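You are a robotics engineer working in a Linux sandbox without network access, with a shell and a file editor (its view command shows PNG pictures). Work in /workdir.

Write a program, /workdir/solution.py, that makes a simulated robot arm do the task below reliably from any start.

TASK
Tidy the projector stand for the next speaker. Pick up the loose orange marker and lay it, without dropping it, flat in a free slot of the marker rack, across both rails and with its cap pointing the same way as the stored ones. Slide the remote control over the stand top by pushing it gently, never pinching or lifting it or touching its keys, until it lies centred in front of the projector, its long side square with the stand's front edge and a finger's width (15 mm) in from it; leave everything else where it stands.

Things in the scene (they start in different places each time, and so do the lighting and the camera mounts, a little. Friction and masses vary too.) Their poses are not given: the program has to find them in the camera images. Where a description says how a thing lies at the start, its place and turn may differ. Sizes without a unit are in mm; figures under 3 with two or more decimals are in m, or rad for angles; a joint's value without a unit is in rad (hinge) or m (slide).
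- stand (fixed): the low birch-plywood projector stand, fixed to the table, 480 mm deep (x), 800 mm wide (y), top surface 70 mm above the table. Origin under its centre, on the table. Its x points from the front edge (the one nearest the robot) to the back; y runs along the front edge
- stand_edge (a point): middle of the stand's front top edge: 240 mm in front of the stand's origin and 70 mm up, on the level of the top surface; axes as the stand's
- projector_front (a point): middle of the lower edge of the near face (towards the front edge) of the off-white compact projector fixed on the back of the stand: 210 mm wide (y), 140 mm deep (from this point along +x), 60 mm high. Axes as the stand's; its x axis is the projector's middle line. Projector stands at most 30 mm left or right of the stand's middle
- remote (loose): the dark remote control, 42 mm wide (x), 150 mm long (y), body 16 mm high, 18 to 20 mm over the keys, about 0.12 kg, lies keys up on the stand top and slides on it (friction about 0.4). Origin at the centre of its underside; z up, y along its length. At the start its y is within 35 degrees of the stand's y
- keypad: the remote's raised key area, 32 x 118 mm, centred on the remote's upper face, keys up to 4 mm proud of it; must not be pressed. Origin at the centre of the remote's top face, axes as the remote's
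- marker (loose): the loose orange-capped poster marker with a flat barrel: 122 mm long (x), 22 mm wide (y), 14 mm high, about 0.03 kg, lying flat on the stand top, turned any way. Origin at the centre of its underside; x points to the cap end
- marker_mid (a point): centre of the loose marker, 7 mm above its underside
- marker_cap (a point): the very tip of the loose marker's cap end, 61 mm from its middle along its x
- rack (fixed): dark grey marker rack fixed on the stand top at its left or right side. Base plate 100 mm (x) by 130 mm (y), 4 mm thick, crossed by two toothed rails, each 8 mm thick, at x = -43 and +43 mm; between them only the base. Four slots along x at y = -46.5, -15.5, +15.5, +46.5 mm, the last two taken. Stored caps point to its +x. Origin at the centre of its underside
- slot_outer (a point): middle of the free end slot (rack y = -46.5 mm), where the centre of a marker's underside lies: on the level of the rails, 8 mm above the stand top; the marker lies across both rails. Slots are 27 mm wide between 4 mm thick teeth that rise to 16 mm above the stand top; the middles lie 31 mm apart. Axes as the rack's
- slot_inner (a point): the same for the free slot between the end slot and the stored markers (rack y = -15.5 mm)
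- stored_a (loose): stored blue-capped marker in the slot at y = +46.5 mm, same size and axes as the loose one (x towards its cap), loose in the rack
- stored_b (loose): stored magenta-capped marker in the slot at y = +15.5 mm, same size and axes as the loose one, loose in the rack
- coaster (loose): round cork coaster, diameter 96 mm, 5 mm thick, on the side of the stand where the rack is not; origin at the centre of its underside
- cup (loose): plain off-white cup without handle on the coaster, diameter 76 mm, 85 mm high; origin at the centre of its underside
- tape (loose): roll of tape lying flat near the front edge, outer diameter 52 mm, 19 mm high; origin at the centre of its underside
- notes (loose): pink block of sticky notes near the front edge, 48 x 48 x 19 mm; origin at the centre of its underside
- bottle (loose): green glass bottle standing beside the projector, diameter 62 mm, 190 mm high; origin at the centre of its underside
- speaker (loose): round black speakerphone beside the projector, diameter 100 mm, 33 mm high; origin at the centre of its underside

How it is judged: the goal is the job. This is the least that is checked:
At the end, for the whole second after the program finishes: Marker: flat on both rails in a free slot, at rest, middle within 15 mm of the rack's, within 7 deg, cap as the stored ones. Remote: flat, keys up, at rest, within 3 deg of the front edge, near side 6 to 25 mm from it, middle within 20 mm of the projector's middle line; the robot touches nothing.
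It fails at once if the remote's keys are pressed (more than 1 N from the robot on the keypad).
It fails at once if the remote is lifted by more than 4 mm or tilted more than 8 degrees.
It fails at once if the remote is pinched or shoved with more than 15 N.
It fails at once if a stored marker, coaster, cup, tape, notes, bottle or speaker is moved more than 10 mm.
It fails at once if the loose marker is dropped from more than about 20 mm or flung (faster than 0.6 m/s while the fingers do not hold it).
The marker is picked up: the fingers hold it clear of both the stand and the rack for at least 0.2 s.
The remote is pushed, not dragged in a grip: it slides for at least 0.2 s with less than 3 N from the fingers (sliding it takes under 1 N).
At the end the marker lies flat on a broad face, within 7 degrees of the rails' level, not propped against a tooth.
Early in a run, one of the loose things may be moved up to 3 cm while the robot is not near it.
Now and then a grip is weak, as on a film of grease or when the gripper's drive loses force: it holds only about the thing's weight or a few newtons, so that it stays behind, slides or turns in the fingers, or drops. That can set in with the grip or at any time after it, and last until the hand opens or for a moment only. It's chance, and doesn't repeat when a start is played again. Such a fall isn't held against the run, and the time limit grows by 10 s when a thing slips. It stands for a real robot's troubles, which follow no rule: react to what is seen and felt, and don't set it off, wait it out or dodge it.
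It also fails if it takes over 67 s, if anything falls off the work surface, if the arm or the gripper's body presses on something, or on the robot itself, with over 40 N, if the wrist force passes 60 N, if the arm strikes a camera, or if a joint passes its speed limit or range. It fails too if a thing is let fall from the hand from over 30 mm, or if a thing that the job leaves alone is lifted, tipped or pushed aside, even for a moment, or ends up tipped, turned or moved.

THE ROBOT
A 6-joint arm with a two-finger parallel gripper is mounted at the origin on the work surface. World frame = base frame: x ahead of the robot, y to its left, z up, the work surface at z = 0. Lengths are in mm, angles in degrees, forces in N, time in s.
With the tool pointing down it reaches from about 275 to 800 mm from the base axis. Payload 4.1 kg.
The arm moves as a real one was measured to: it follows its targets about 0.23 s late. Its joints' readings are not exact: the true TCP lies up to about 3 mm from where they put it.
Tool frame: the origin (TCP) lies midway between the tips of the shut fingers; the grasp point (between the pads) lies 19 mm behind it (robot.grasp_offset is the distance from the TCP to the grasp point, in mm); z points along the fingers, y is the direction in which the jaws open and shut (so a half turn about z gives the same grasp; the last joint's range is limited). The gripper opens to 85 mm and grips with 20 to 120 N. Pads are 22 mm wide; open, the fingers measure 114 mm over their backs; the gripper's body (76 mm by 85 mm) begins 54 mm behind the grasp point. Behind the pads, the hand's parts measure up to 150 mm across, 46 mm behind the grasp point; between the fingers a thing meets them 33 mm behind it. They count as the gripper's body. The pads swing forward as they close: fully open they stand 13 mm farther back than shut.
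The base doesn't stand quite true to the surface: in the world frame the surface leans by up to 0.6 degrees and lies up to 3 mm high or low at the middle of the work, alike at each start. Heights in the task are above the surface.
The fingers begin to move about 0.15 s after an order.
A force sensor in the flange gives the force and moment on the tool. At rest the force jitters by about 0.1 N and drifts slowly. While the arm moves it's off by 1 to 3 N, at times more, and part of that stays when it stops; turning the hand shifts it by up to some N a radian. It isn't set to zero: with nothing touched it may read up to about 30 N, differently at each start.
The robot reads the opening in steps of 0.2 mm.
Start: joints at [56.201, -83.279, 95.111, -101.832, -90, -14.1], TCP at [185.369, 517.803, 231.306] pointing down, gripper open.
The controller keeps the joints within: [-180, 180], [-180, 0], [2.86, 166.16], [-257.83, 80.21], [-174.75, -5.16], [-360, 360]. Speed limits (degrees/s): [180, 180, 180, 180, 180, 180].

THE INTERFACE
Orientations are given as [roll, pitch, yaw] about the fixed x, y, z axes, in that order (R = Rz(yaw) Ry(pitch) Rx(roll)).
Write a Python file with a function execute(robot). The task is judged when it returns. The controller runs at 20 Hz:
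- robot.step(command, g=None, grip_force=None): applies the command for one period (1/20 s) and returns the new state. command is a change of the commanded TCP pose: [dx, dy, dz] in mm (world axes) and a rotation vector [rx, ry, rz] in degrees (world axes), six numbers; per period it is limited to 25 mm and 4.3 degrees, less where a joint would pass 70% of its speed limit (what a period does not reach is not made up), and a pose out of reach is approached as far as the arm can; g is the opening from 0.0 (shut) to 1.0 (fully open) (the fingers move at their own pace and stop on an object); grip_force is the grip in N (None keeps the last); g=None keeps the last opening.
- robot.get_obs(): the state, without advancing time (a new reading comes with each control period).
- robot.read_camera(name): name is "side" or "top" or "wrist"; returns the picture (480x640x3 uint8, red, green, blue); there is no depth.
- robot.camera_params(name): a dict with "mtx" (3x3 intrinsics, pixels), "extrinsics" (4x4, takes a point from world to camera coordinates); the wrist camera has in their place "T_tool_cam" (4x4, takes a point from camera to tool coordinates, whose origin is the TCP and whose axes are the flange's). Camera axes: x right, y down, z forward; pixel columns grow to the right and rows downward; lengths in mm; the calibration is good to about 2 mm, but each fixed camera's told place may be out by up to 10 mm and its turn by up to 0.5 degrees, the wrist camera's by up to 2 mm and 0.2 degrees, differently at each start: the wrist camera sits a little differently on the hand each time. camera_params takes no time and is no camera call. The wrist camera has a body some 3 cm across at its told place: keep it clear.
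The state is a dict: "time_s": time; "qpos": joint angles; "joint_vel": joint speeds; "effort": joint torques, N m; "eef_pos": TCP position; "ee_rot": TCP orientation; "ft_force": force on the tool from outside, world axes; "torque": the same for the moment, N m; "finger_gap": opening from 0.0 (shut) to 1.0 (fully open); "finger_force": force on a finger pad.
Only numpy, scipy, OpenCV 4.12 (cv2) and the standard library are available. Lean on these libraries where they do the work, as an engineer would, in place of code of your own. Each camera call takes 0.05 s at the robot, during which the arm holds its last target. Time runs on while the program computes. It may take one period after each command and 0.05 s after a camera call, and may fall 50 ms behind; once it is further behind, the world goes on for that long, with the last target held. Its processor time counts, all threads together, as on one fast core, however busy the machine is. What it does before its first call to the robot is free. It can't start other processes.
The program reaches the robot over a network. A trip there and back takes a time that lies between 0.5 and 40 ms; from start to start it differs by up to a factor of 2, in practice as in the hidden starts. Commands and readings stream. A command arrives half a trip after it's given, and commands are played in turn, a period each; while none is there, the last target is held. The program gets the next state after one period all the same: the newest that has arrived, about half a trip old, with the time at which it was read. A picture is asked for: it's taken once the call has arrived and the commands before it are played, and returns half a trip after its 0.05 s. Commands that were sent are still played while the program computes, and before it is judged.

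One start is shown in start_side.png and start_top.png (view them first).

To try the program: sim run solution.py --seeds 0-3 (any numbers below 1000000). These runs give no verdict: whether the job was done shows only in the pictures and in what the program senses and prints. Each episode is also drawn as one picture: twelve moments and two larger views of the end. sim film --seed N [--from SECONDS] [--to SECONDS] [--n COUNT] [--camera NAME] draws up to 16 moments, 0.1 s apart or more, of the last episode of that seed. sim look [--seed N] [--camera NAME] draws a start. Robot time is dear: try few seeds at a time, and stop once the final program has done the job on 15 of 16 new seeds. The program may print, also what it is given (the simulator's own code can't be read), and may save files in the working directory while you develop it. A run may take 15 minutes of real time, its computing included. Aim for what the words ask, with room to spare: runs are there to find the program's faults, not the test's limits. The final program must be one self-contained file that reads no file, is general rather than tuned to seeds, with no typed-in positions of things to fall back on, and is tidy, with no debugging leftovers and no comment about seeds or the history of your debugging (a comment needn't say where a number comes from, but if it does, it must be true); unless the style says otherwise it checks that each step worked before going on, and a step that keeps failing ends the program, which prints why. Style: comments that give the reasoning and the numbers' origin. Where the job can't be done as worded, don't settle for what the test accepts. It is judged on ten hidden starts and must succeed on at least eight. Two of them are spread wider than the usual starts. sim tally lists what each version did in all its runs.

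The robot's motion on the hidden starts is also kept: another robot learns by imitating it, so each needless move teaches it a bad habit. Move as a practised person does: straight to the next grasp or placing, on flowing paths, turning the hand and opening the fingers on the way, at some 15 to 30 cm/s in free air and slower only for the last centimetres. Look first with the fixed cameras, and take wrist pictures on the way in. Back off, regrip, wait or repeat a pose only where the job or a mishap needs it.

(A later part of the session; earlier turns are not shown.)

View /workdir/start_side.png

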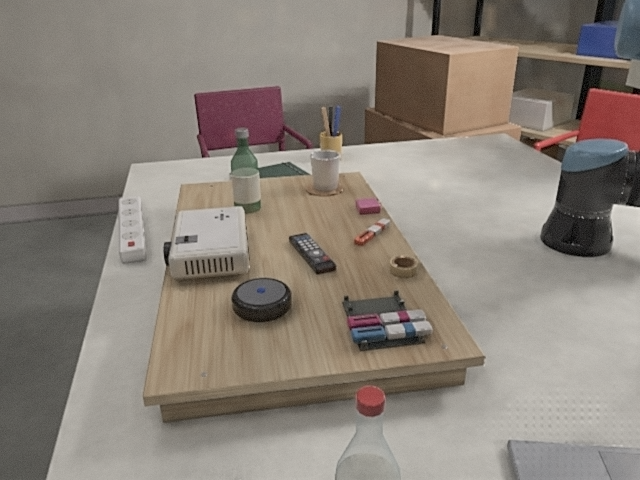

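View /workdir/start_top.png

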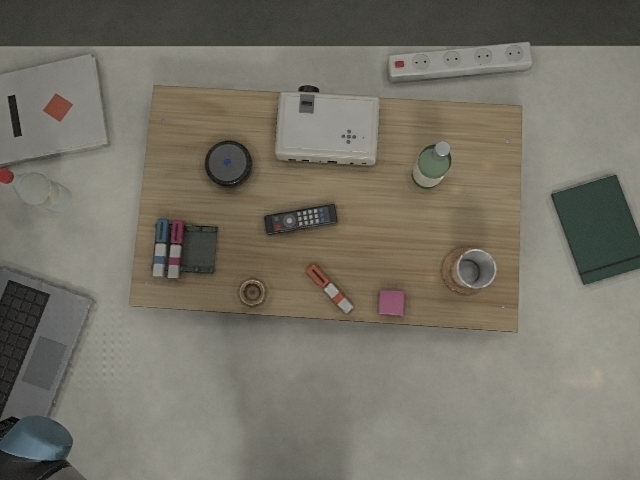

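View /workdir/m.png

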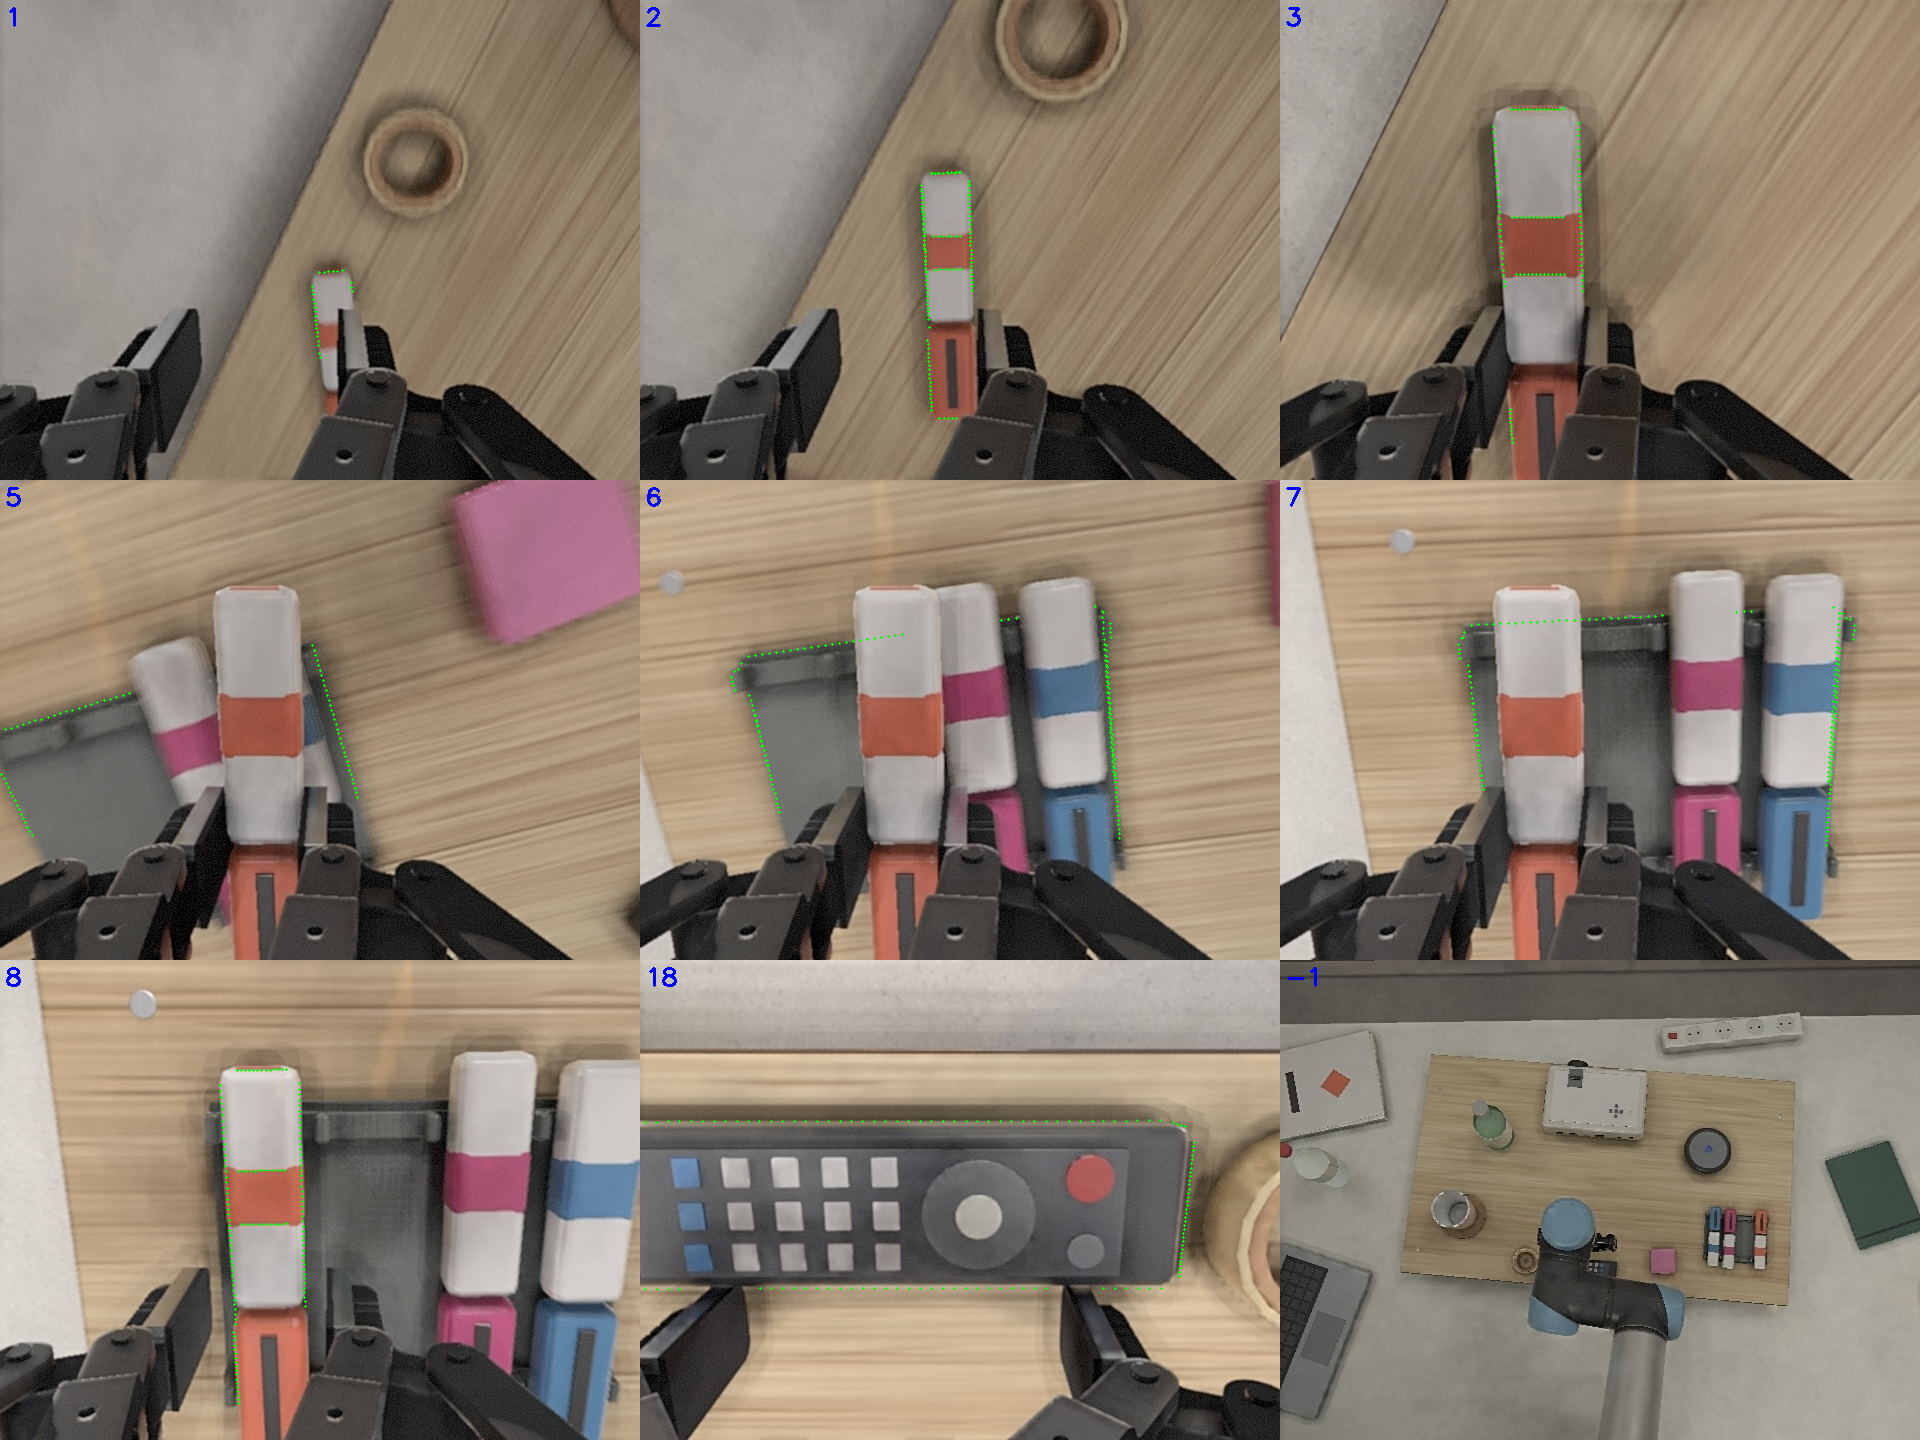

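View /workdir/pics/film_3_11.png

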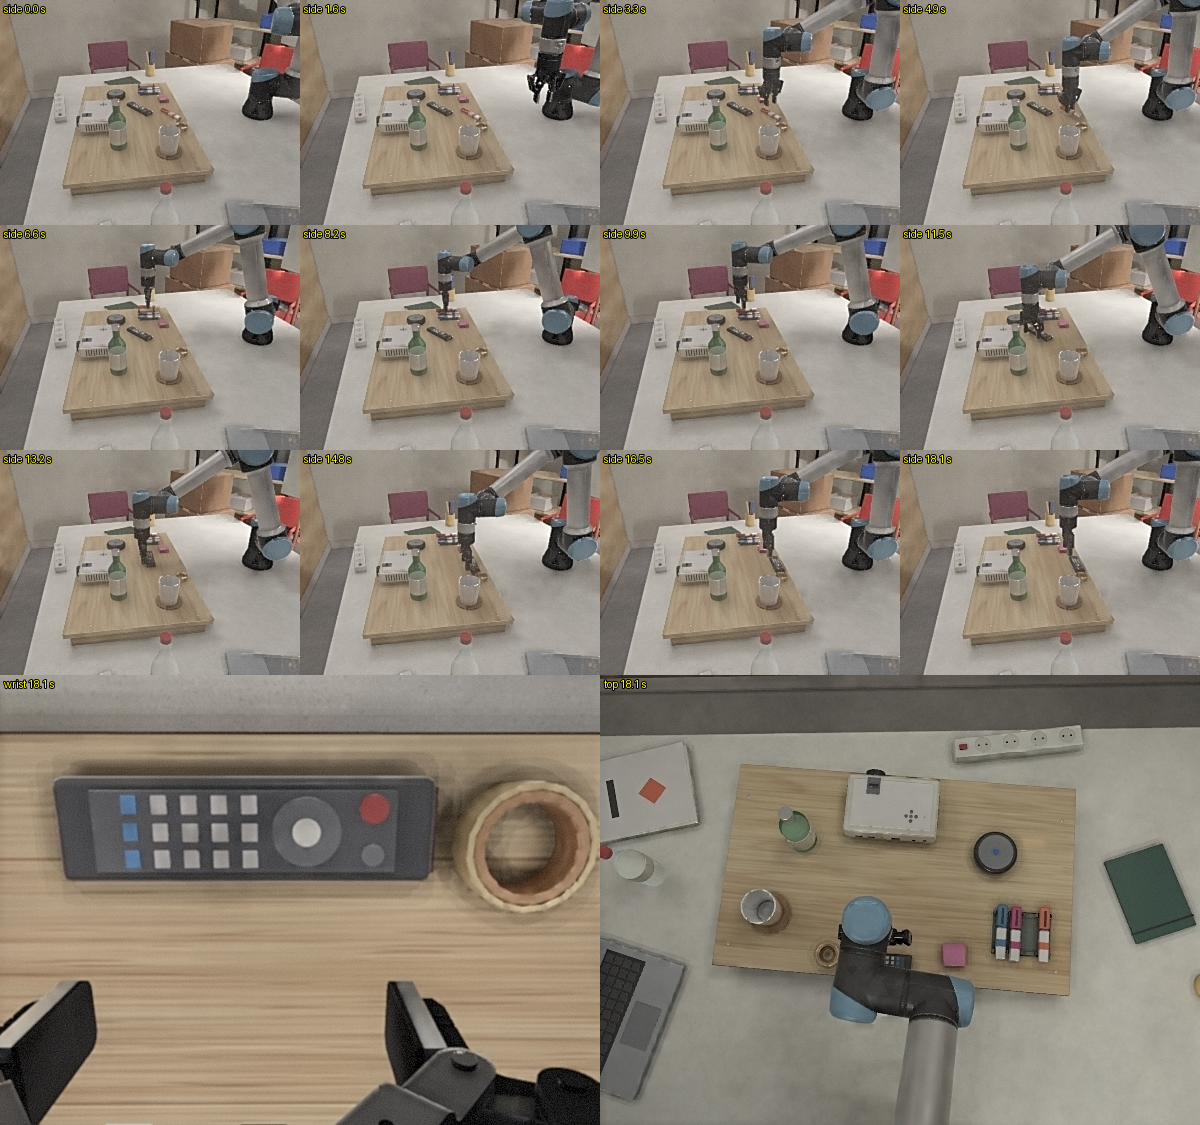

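```bash
cd /workdir; python3 - <<'E'
s=open('solution.py').read()
s=s.replace('''NOTES = Model(15, paint=[("pink", disc(24), 1)])
TAPE = Model(12, paint=[("tan", disc(24), 2), ("tan", disc(44), -1)])
''','''NOTES = Model(15, paint=[("pink", rect(-24, 24, -24, 24), 2), ("pink", disc(45), -1)],
              parts=[box(-24, 24, -24, 24, 0, 19, 1)])
# The tape has the plywood's colour; it shows as a bright rim with shade inside and outside.
TAPE = Model(19, paint=[("relief", ring(21, 26), 2), ("relief", ring(14, 19), -0.7),
                        ("relief", ring(28, 32), -0.3)])
SPEAKER = Model(25, paint=[("grey", disc(48), 2), ("wood", ring(54, 62), 1)])
BOTTLE = Model(120, paint=[("green", disc(28), 1)])  # its shoulder, seen from above
''')
s=s.replace('''def box(x0''','''def ring(inner, outer):
    return np.vstack([disc(outer), disc(outer)[:1], disc(inner), disc(inner)[:1]])


def box(x0''').replace("np.linspace(0, 2 * np.pi, 16, endpoint=False)","np.linspace(0, 2 * np.pi, 24, endpoint=False)")
s=s.replace("cv2.fillConvexPoly(mask, np.int32(corners * 16), 1, shift=4)","cv2.fillPoly(mask, [np.int32(corners * 16)], 1, shift=4)")
s=s.replace('''            "tan": wood * ramp(yellow - ply_yellow, 0.01, 0.06),
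''','''            "green": ramp(-red, 0.03, 0.1) * yellowish,
            "relief": wood * (6 * (self.luma / (cv2.blur(self.luma, (7, 7)) + 1) - 1)).clip(-1, 1),
''')
s=s.replace('''        "notes": (NOTES, (60, 0), (60, 200), [0], 3, 0.5),
        "tape": (TAPE, (60, 0), (60, 200), [0], 3, 0.2)}''','''        "notes": (NOTES, (60, 0), (60, 200), range(0, 90, 10), 3, 0.8),
        "tape": (TAPE, (60, 0), (60, 200), [0], 1.5, 0.3),
        "speaker": (SPEAKER, (310, 0), (90, 320), [0], 3, 0.7),
        "bottle": (BOTTLE, (310, 0), (90, 320), [0], 4, 0.3)}''')
open('solution.py','w').write(s)
E
cat > t5.py <<'E'
from solution import *
import pickle,time
np.set_printoptions(precision=0,suppress=True,linewidth=200)
D=pickle.load(open('d/probe_0.pkl','rb')); P=D['P']['top']; out=[]; A=[]
for i in range(48):
    im=np.ascontiguousarray(cv2.imread(f'L/top_{i}.png')[...,::-1]); t=time.time()
    v=View(im,P['mtx'],P['extrinsics'])
    try: L=Layout(v)
    except Failure as e: print(i,e); continue
    s=''; q=im[...,::-1].copy(); d={}
    for n,(model, middle, reach, turns, cell, least) in L.SEARCHES.items():
        sc,p=search(v, model, compose(L.stand, [*middle, 0, 0]), reach, turns, cell); p=L.locate(v,n) if sc>=least else p; d[n]=relative(L.stand,p)
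        if n not in('marker','remote','rack'): s+=' %s %.2f %s'%(n[:3],sc,d[n][[0,1,3]])
        if n in('tape','speaker','bottle'):
            r={'tape':26,'speaker':50,'bottle':31}[n]; cv2.polylines(q,[np.int32(v.project(to_world(p,np.c_[disc(r),np.full(24,19 if n=='tape' else 0)]))*16)],True,(0,255,0),1,cv2.LINE_AA,4)
    A.append(d); out.append(q[90:340,130:510])
    print(i,'%.2f'%(time.time()-t),s)
pickle.dump(A,open('d/survey.pk','wb'))
cv2.imwrite('m.png',np.vstack([np.hstack(out[k:k+5]) for k in range(0,25,5)]))
E
python3 t5.py
```

View /workdir/m.png

```text
0 0.22  pro 0.99 [327.  26.  -0.] not 1.53 [ 60. 143.   3.] tap 1.29 [  62. -138.    0.] spe 0.91 [319. 228.   0.] bot 0.72 [ 302. -200.    0.]
1 0.20  pro 0.99 [326.  -2.  -1.] not 1.57 [  67. -138.   79.] tap 1.31 [ 72. 141.   0.] spe 0.91 [313. 210.   0.] bot 0.73 [ 314. -200.    0.]
2 0.21  pro 0.99 [327.  13.  -1.] not 1.52 [ 45. 135.  10.] tap 1.22 [  66. -141.    0.] spe 0.91 [313. 222.   0.] bot 0.49 [ 306. -196.    0.]
3 0.20  pro 0.99 [319.  -1.  -0.] not 1.51 [  66. -140.   84.] tap 1.22 [ 60. 140.   0.] spe 0.91 [313. 222.   0.] bot 0.54 [ 302. -196.    0.]
4 0.22  pro 0.98 [327.  -3.  -1.] not 1.51 [  57. -141.    2.] tap 0.95 [ 46. 144.   0.] spe 0.89 [313. 210.   0.] bot 0.82 [ 310. -216.    0.]
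5 0.19  pro 0.99 [320.  -8.   0.] not 1.55 [ 41. 144.   9.] tap 1.35 [  54. -144.    0.] spe 0.92 [ 316. -222.    0.] bot 0.17 [302. 192.   0.]
6 0.19  pro 0.99 [330.  10.  -0.] not 1.54 [ 54. 143.  12.] tap 1.32 [  67. -139.    0.] spe 0.91 [304. 225.   0.] bot 0.15 [ 310. -220.    0.]
7 0.20  pro 0.99 [322.  26.   0.] not 1.53 [ 57. 144.  80.] tap 1.26 [  46. -135.    0.] spe 0.91 [298. 225.   0.] bot 0.66 [ 314. -204.    0.]
8 0.19  pro 0.99 [327.  -9.  -0.] not 1.53 [ 54. 136.   1.] tap 1.20 [  51. -147.    0.] spe 0.93 [ 310. -192.    0.] bot 0.80 [306. 216.   0.]
9 0.19  pro 0.98 [326.  26.  -0.] not 1.55 [  63. -141.   80.] tap 1.29 [ 42. 140.   0.] spe 0.89 [319. 195.   0.] bot 0.47 [ 306. -192.    0.]
10 0.30  pro 0.99 [322. -23.  -0.] not 1.53 [ 58. 135.  82.] tap 1.28 [  56. -142.    0.] spe 0.90 [301. 204.   0.] bot 0.34 [ 302. -216.    0.]
11 0.25  pro 0.98 [320.  28.   0.] not 1.54 [  67. -137.    6.] tap 1.54 [ 43. 142.   0.] spe 0.90 [ 304. -213.    0.] bot 0.82 [294. 224.   0.]
12 0.20  pro 0.99 [322. -18.  -0.] not 1.56 [  46. -145.   79.] tap 1.36 [ 46. 141.   0.] spe 0.92 [319. 195.   0.] bot 0.80 [ 298. -220.    0.]
13 0.19  pro 0.99 [319.  28.  -0.] not 1.49 [  56. -137.    7.] tap 1.17 [ 44. 138.   0.] spe 0.91 [304. 192.   0.] bot 0.25 [ 298. -196.    0.]
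14 0.19  pro 0.99 [326.   3.  -0.] not 1.56 [ 41. 145.   6.] tap 1.39 [  63. -135.    0.] spe 0.92 [ 304. -222.    0.] bot 0.56 [294. 220.   0.]
15 0.19  pro 0.99 [326. -20.   0.] not 1.48 [  49. -140.   86.] tap 1.37 [ 64. 138.   0.] spe 0.88 [304. 192.   0.] bot 0.18 [ 302. -188.    0.]
16 0.21  pro 0.99 [328. -22.  -0.] not 1.57 [  63. -138.    7.] tap 1.58 [ 59. 141.   0.] spe 0.92 [ 304. -195.    0.] bot 0.79 [314. 232.   0.]
17 0.19  pro 0.99 [322.  -4.  -1.] not 1.53 [ 66. 140.   3.] tap 1.22 [  46. -135.    0.] spe 0.89 [307. 213.   0.] bot 0.49 [ 302. -216.    0.]
18 0.22  pro 0.99 [329.   7.  -0.] not 1.56 [ 56. 144.   8.] tap 1.18 [  64. -138.    0.] spe 0.91 [ 298. -222.    0.] bot 0.64 [294. 196.   0.]
19 0.22  pro 0.98 [316.  12.   0.] not 1.48 [  64. -137.    1.] tap 0.94 [ 58. 140.   0.] spe 0.89 [316. 222.   0.] bot 0.71 [ 310. -208.    0.]
20 0.21  pro 0.98 [321. -29.  -0.] not 1.57 [ 42. 132.  10.] tap 1.17 [  57. -141.    0.] spe 0.91 [ 304. -198.    0.] bot 0.78 [294. 212.   0.]
21 0.34  pro 0.99 [324.  24.   0.] not 1.52 [  57. -139.   87.] tap 1.05 [ 46. 138.   0.] spe 0.88 [ 304. -198.    0.] bot 0.46 [298. 204.   0.]
22 0.26  pro 0.99 [326.  35.  -1.] not 1.55 [ 58. 145.   1.] tap 1.10 [  63. -132.    0.] spe 0.91 [304. 198.   0.] bot 0.37 [ 298. -184.    0.]
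23 0.20  pro 0.99 [327.  20.   0.] not 1.56 [ 60. 140.  84.] tap 1.08 [  65. -141.    0.] spe 0.90 [310. 216.   0.] bot 0.68 [ 290. -192.    0.]
24 0.20  pro 0.99 [324.   5.  -0.] not 1.54 [  67. -143.   85.] tap 1.34 [ 54. 144.   0.] spe 0.92 [ 304. -222.    0.] bot 0.63 [298. 192.   0.]
25 0.20  pro 0.99 [320. -15.   0.] not 1.51 [ 54. 141.  86.] tap 1.47 [  63. -141.    0.] spe 0.91 [310. 195.   0.] bot 0.42 [ 306. -192.    0.]
26 0.20  pro 0.98 [326.   2.  -0.] not 1.51 [  59. -140.    8.] tap 1.20 [ 45. 136.   0.] spe 0.91 [ 301. -228.    0.] bot 0.36 [294. 208.   0.]
27 0.20  pro 0.99 [328.  18.  -0.] not 1.56 [  41. -137.   85.] tap 1.29 [ 39. 138.   0.] spe 0.93 [ 319. -216.    0.] bot 0.82 [302. 196.   0.]
28 0.31  pro 0.99 [320.  -6.  -1.] not 1.56 [  50. -141.   12.] tap 1.34 [ 69. 147.   0.] spe 0.93 [ 319. -204.    0.] bot 0.67 [302. 228.   0.]
29 0.34  pro 0.98 [320. -23.  -0.] not 1.54 [  41. -131.   84.] tap 1.04 [ 48. 144.   0.] spe 0.90 [307. 195.   0.] bot 0.74 [ 306. -208.    0.]
30 0.33  pro 0.99 [329.  27.  -1.] not 1.55 [  51. -137.   82.] tap 0.91 [ 51. 140.   0.] spe 0.92 [ 319. -201.    0.] bot 0.03 [290. 228.   0.]
31 0.34  pro 0.98 [324. -32.   0.] not 1.55 [  42. -143.    8.] tap 1.36 [ 61. 140.   0.] spe 0.92 [ 307. -219.    0.] bot 0.80 [310. 204.   0.]
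32 0.31  pro 0.99 [326.  30.   0.] not 1.57 [ 51. 141.  13.] tap 1.58 [  68. -135.    0.] spe 0.93 [ 316. -195.    0.] bot 0.43 [298. 200.   0.]
33 0.32  pro 0.99 [325.  -5.  -1.] not 1.56 [ 62. 144.   8.] tap 1.15 [  46. -136.    0.] spe 0.93 [ 313. -222.    0.] bot 0.76 [306. 216.   0.]
34 0.30  pro 0.98 [323.  16.  -0.] not 1.49 [ 40. 141.   3.] tap 1.27 [  54. -142.    0.] spe 0.88 [ 313. -192.    0.] bot 0.14 [290. 200.   0.]
35 0.31  pro 0.98 [322. -27.  -0.] not 1.49 [  50. -141.    9.] tap 1.21 [ 42. 144.   0.] spe 0.89 [ 316. -219.    0.] bot 0.45 [298. 196.   0.]
36 0.24  pro 0.99 [325.  -4.   0.] not 1.54 [ 43. 136.   9.] tap 1.26 [  58. -148.    0.] spe 0.91 [ 301. -222.    0.] bot 0.72 [310. 192.   0.]
37 0.19  pro 0.99 [323.  -1.  -0.] not 1.52 [ 45. 141.   5.] tap 1.41 [  42. -141.    0.] spe 0.92 [ 310. -201.    0.] bot 0.78 [310. 208.   0.]
38 0.19  pro 0.98 [328. -27.  -0.] not 1.55 [  47. -141.   10.] tap 1.02 [ 48. 144.   0.] spe 0.88 [ 307. -207.    0.] bot 0.71 [306. 208.   0.]
39 0.23  pro 0.98 [322.  16.   0.] not 1.56 [ 54. 141.  10.] tap 1.37 [  66. -144.    0.] spe 0.90 [ 313. -210.    0.] bot 0.56 [302. 216.   0.]
40 0.21  pro 0.99 [327.  28.  -0.] not 1.54 [ 50. 142.  86.] tap 1.13 [  51. -140.    0.] spe 0.89 [ 310. -222.    0.] bot 0.57 [302. 216.   0.]
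41 0.31  pro 0.98 [322.  -8.   0.] not 1.49 [  70. -143.   87.] tap 1.23 [ 43. 144.   0.] spe 0.88 [313. 228.   0.] bot 0.21 [ 298. -188.    0.]
42 0.30  pro 0.98 [325.  24.   0.] not 1.52 [  53. -144.   80.] tap 1.10 [ 60. 137.   0.] spe 0.88 [310. 195.   0.] bot 0.66 [ 306. -204.    0.]
43 0.31  pro 0.99 [326. -14.  -1.] not 1.52 [  53. -135.   88.] tap 1.47 [ 50. 140.   0.] spe 0.92 [ 301. -207.    0.] bot 0.55 [302. 200.   0.]
44 0.31  pro 0.99 [320.  24.  -0.] not 1.57 [  53. -141.   14.] tap 1.31 [ 63. 139.   0.] spe 0.90 [313. 210.   0.] bot 0.77 [ 298. -192.    0.]
45 0.30  pro 0.99 [323.  19.   0.] not 1.53 [  59. -138.   87.] tap 1.19 [ 43. 145.   0.] spe 0.90 [301. 210.   0.] bot 0.62 [ 314. -208.    0.]
46 0.29  pro 0.99 [327. -23.  -0.] not 1.57 [  69. -137.   81.] tap 1.12 [ 60. 141.   0.] spe 0.93 [ 301. -210.    0.] bot 0.74 [294. 196.   0.]
47 0.34  pro 0.99 [324.  -8.   0.] not 1.54 [  65. -128.    7.] tap 1.09 [ 59. 142.   0.] spe 0.91 [307. 216.   0.] bot 0.65 [ 310. -224.    0.]
```

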